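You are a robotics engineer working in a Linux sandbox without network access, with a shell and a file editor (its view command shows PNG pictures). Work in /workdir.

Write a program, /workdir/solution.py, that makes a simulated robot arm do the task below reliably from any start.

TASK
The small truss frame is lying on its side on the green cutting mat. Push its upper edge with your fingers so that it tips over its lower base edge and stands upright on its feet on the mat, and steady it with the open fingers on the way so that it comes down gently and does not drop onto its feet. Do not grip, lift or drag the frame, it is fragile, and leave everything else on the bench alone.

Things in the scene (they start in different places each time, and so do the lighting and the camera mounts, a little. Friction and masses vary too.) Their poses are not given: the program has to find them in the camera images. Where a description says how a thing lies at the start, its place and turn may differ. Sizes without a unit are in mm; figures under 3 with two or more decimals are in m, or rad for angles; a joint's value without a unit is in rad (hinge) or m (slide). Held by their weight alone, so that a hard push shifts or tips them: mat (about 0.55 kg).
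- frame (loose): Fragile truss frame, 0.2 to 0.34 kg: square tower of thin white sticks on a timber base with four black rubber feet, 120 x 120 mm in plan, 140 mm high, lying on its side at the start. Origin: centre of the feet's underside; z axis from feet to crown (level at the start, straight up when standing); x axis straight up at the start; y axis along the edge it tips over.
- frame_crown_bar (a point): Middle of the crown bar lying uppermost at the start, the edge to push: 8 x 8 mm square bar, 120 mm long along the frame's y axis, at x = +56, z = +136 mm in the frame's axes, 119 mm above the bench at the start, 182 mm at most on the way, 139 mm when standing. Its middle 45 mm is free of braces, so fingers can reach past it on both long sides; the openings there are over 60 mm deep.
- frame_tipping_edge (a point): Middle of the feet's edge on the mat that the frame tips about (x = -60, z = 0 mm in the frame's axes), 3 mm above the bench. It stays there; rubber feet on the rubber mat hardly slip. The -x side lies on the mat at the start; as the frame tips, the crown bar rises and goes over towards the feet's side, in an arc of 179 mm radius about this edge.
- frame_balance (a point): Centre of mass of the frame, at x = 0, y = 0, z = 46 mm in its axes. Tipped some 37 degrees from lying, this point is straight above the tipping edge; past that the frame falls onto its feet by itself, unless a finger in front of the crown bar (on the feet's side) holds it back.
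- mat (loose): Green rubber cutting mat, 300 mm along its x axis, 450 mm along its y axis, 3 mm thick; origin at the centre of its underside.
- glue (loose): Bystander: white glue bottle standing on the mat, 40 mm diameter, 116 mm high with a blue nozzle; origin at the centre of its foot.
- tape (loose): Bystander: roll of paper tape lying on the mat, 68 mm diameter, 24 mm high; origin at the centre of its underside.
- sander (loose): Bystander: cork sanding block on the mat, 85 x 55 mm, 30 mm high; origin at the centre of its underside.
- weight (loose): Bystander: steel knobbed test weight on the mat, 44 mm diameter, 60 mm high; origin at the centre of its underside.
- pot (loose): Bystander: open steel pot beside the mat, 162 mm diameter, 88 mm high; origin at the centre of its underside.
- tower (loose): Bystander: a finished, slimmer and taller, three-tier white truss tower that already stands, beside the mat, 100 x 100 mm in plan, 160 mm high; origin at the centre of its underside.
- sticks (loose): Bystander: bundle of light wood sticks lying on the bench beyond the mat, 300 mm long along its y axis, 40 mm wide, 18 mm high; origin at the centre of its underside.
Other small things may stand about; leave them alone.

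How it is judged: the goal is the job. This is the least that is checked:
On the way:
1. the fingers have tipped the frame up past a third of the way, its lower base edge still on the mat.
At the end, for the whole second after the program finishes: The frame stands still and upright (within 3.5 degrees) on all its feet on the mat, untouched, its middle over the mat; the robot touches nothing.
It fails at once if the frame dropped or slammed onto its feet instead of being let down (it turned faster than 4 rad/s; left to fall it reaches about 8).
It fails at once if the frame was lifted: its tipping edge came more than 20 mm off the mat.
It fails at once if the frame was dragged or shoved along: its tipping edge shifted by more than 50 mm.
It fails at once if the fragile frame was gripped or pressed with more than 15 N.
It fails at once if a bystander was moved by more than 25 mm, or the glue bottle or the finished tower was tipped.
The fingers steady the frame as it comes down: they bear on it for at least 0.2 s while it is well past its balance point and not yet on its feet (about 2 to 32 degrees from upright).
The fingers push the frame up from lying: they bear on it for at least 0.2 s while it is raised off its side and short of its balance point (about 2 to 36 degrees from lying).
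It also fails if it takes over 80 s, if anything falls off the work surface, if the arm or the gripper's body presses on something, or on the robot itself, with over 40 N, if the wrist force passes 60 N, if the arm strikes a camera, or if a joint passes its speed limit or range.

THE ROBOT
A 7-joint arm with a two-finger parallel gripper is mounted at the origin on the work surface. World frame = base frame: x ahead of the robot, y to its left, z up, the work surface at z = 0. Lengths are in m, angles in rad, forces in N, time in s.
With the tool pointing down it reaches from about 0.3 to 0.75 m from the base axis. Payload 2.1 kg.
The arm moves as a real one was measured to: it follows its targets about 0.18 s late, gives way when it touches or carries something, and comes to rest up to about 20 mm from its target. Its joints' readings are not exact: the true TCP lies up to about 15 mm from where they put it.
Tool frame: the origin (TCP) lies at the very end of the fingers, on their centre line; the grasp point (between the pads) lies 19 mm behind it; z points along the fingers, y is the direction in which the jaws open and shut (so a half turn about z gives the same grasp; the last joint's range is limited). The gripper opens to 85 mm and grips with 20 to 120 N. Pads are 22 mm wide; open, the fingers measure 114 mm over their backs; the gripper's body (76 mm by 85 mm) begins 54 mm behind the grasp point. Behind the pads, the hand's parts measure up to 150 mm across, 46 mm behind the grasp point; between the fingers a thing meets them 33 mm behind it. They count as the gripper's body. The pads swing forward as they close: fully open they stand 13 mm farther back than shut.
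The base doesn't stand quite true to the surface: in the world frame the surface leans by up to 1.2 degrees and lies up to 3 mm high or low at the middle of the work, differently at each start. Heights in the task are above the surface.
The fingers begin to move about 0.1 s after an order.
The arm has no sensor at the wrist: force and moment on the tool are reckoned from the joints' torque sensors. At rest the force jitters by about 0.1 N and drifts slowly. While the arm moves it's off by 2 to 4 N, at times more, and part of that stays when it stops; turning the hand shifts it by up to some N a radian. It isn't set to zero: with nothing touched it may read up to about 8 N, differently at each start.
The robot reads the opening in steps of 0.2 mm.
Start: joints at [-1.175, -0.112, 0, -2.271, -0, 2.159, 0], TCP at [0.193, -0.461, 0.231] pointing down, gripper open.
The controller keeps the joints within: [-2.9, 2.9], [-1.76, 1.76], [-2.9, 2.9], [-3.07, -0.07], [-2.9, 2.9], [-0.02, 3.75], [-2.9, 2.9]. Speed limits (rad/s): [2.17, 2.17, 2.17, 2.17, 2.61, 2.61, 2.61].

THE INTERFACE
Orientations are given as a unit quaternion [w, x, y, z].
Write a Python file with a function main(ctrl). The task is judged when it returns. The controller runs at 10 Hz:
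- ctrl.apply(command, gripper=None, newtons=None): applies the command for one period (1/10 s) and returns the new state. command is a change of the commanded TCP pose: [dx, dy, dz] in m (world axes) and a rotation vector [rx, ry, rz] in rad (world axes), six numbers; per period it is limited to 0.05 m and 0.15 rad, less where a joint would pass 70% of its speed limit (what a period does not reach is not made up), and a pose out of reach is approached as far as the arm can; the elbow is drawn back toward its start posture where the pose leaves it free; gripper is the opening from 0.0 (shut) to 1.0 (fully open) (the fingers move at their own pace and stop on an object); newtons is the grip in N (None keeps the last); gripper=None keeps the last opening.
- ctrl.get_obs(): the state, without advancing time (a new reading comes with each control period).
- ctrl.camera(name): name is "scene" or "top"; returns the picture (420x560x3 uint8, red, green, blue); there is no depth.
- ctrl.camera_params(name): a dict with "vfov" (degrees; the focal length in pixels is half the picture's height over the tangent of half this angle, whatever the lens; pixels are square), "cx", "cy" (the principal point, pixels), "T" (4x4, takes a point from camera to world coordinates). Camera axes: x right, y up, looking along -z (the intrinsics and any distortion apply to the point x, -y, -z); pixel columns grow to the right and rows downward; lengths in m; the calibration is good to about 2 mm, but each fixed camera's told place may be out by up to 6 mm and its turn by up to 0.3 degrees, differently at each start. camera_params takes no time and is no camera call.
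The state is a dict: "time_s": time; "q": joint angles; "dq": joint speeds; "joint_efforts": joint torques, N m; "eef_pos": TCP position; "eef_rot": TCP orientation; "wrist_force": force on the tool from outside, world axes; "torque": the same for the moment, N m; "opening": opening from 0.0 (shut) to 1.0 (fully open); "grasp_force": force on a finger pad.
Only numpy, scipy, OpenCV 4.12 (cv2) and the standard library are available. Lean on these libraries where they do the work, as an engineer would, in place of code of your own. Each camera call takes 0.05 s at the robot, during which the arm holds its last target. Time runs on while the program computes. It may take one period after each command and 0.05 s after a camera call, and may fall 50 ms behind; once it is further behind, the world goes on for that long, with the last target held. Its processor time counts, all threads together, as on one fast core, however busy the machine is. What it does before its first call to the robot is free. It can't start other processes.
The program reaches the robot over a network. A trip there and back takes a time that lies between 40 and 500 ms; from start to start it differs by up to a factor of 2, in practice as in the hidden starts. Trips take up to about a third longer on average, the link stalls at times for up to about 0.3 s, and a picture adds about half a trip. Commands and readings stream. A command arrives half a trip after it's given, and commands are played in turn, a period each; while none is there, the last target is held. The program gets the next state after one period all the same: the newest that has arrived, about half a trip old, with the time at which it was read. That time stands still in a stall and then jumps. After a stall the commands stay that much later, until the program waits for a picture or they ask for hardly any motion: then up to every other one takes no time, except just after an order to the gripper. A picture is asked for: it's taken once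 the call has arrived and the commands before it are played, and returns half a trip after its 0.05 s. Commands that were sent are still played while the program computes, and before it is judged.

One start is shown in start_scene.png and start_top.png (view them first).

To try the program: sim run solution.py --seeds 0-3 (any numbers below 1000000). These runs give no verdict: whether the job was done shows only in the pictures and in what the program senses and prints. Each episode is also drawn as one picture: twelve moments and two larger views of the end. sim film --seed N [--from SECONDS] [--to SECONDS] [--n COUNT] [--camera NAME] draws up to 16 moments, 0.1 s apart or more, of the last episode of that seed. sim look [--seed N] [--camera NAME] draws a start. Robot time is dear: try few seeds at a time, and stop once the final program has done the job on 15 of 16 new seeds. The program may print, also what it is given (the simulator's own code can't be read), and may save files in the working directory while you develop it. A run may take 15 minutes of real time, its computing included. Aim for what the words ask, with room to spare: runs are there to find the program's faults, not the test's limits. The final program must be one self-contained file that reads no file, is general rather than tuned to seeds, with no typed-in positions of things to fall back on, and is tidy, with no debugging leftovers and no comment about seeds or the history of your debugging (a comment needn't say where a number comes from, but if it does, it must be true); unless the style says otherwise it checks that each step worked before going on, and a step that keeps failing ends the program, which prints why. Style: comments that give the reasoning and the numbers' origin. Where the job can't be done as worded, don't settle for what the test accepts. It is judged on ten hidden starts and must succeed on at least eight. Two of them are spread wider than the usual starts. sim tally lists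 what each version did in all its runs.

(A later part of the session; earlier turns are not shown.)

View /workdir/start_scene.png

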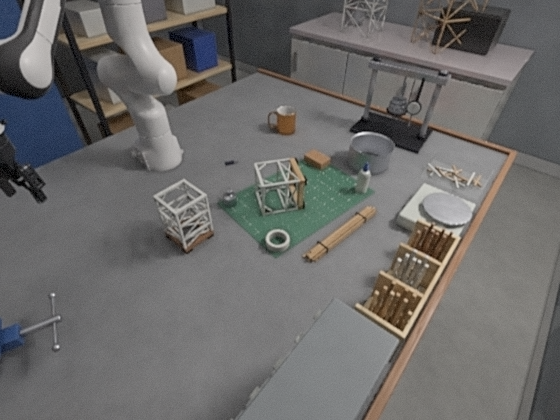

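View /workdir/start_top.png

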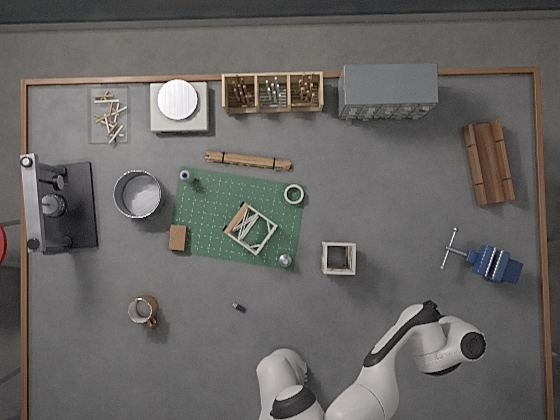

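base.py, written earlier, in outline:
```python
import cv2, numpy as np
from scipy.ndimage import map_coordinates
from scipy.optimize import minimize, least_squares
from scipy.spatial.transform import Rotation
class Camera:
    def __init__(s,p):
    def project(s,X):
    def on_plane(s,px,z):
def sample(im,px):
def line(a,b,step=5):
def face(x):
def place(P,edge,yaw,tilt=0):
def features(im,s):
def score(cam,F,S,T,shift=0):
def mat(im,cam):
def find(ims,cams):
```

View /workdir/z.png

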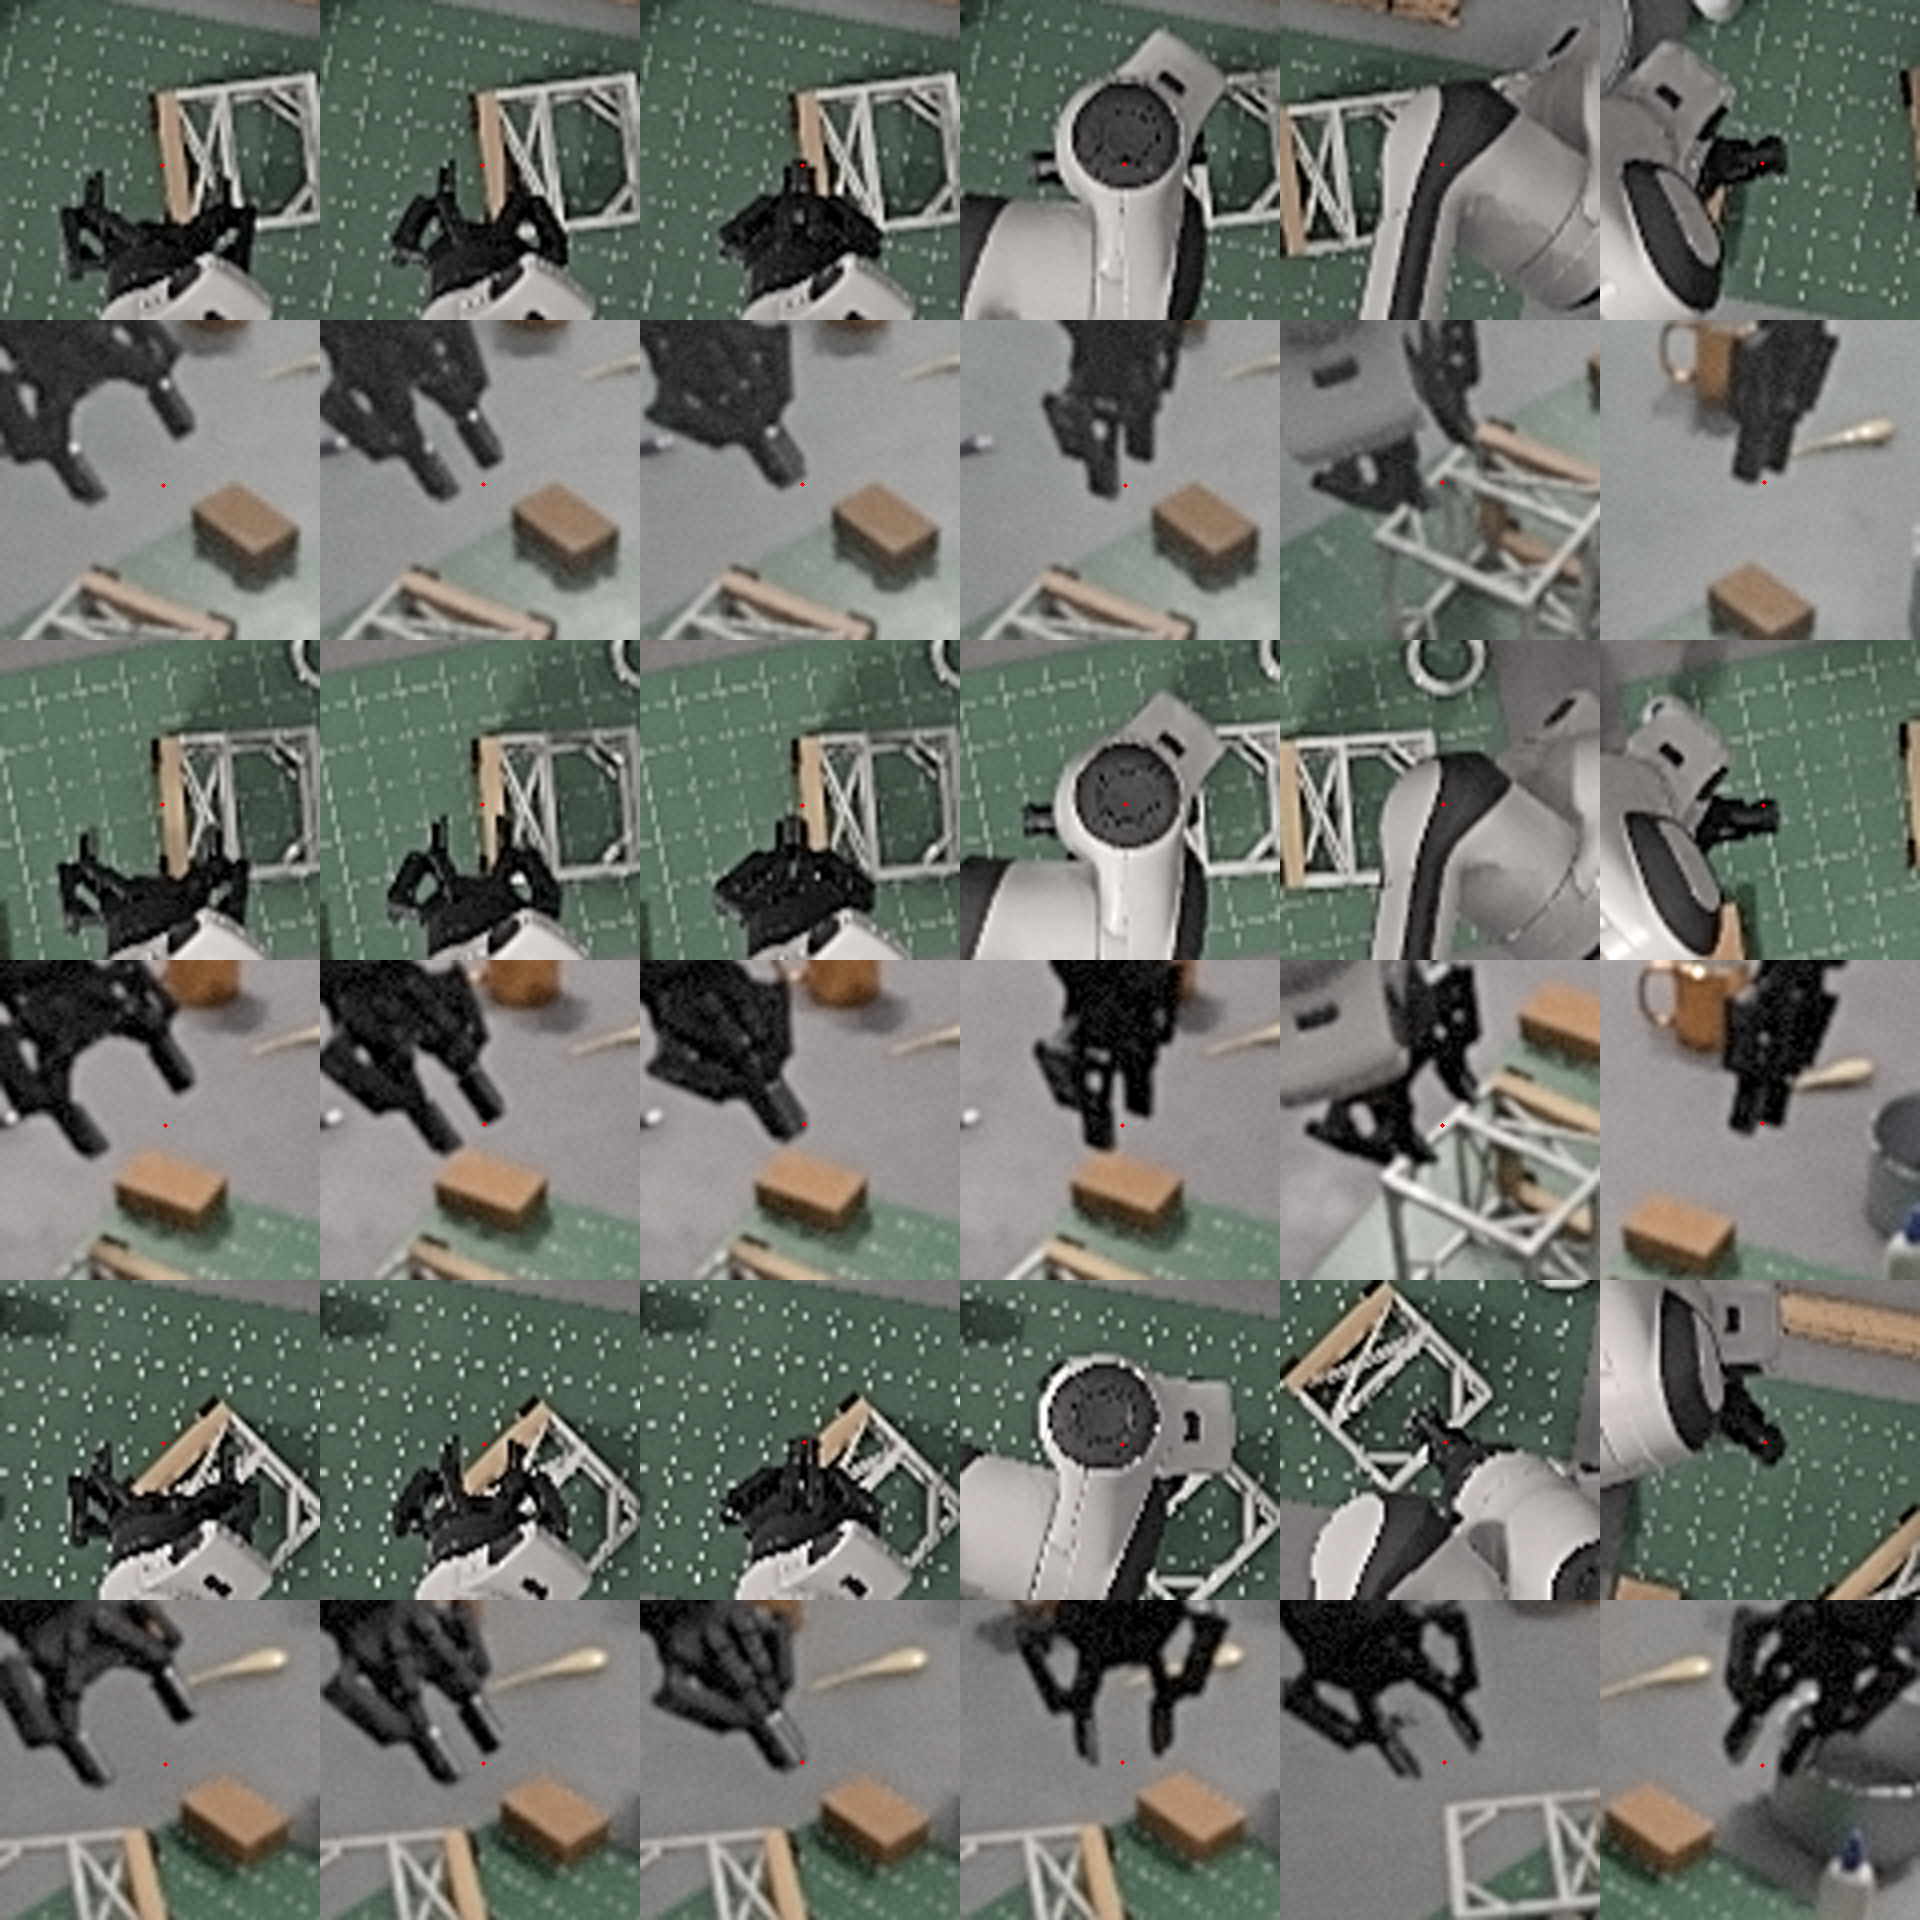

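```bash
cd /workdir; cat > fing.py <<'E'
from base import *
import itertools
def rot(o): return Rotation.from_quat(np.roll(o['eef_rot'],-1))
Z=4
def boxes(opening,length,pad=0):
    g=opening*.085/2; back=.0569-np.sqrt(.05715**2-(g-.005)**2)
    return [np.array(list(itertools.product((-.011-pad,.011+pad),(s*(g-pad),s*(g+.008+pad)),(-back+pad,-back-length)))) for s in(-1,1)]
def fit(cam,im,bg,o):
    p,R=o['eef_pos'],rot(o); c=np.round(cam.project(p)).astype(int); H=40; T=26
    gray=lambda a:cv2.getRectSubPix(a.astype(np.float32).mean(2),(2*H+1,2*H+1),tuple(map(float,c)))+5
    r=gray(im)/gray(bg); r=np.clip(r/np.percentile(r,65),0,1).astype(np.float32)
    r=cv2.resize(r,None,fx=Z,fy=Z,interpolation=cv2.INTER_CUBIC)
    def draw(bs):
        m=np.zeros(((2*T+1)*Z,)*2,np.uint8)
        for b in bs:
            px=(cam.project(p+R.apply(b))-c+T+.5)*Z-.5
            cv2.fillConvexPoly(m,cv2.convexHull(np.round(px*16).astype(np.int32)),255,shift=4)
        return m.astype(np.float32)/255
    t=1-cv2.GaussianBlur(draw(boxes(o['opening'],.06)),(0,0),.6*Z); m=draw(boxes(o['opening'],.022,.010))
    s=np.nan_to_num(cv2.matchTemplate(r,t,cv2.TM_CCOEFF_NORMED,mask=m),posinf=0)
    _,q,_,loc=cv2.minMaxLoc(s); sh=np.array(loc)/Z-(H-T)
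    vis=cv2.resize(cv2.getRectSubPix(im,(2*H+1,2*H+1),tuple(map(float,c))),None,fx=8,fy=8,interpolation=cv2.INTER_CUBIC)
    for b in boxes(o['opening'],.0375):
        cv2.polylines(vis,[cv2.convexHull(((cam.project(p+R.apply(b))+sh-c+H+.5)*8).astype(np.int32))],True,(255,0,0),1)
    return sh,q,vis[140:460,160:480]
if __name__=='__main__':
  import pickle,glob
  np.set_printoptions(precision=2,suppress=True)
  rows=[]
  for f in sorted(glob.glob('d2/*.pkl')):
    d=pickle.load(open(f,'rb'))
    for n in('top','scene'):
        cam=Camera(d['P'][n]); t=[]
        for ims,o in d['shots']:
            sh,q,v=fit(cam,ims[n],d['ims'][n],o); t.append(v); print(sh*np.linalg.norm(o['eef_pos']-cam.o)/cam.f*1e3,'%.2f'%q,end=' | ')
        print(n); rows.append(np.hstack(t))
  cv2.imwrite('z.png',np.vstack(rows)[...,::-1])
E
python3 fing.py
```

View /workdir/z.png

```text
[-2.34 -4.67] 0.55 | [-1.56  3.89] 0.50 | [20.23 31.9 ] 0.60 | [35.11 -7.8 ] 0.62 | [-7.92 44.35] 0.28 | [-3.91 -0.78] 0.54 | top
[-6.65 -1.33] 0.92 | [-7.31 -1.99] 0.94 | [-6.65 -1.99] 0.95 | [-2.68 -6.03] 0.91 | [ 0.61 -6.15] 0.79 | [-4.39 -5.12] 0.96 | scene
[-7.88  7.09] 0.48 | [-8.67 14.97] 0.69 | [14.18 43.32] 0.51 | [11.84  1.58] 0.45 | [ -0.81 -28.46] 0.49 | [-11.23  15.24] 0.54 | top
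[-6.59  7.91] 0.92 | [-6.59  7.25] 0.93 | [-6.59  6.59] 0.95 | [-1.99  2.66] 0.93 | [1.24 1.24] 0.80 | [-5.15  3.68] 0.93 | scene
[ 2.38 -9.51] 0.59 | [ 0.79 -2.38] 0.57 | [3.17 0.  ] 0.60 | [-10.3   -4.75] 0.39 | [-37.5   44.68] 0.36 | [-1.6  0. ] 0.62 | top
[-7.4   3.37] 0.79 | [-7.4   3.36] 0.78 | [-6.73  2.69] 0.72 | [ 0.   -5.36] 0.81 | [ 0.67 -2.69] 0.86 | [-3.45 -0.69] 0.87 | scene
```

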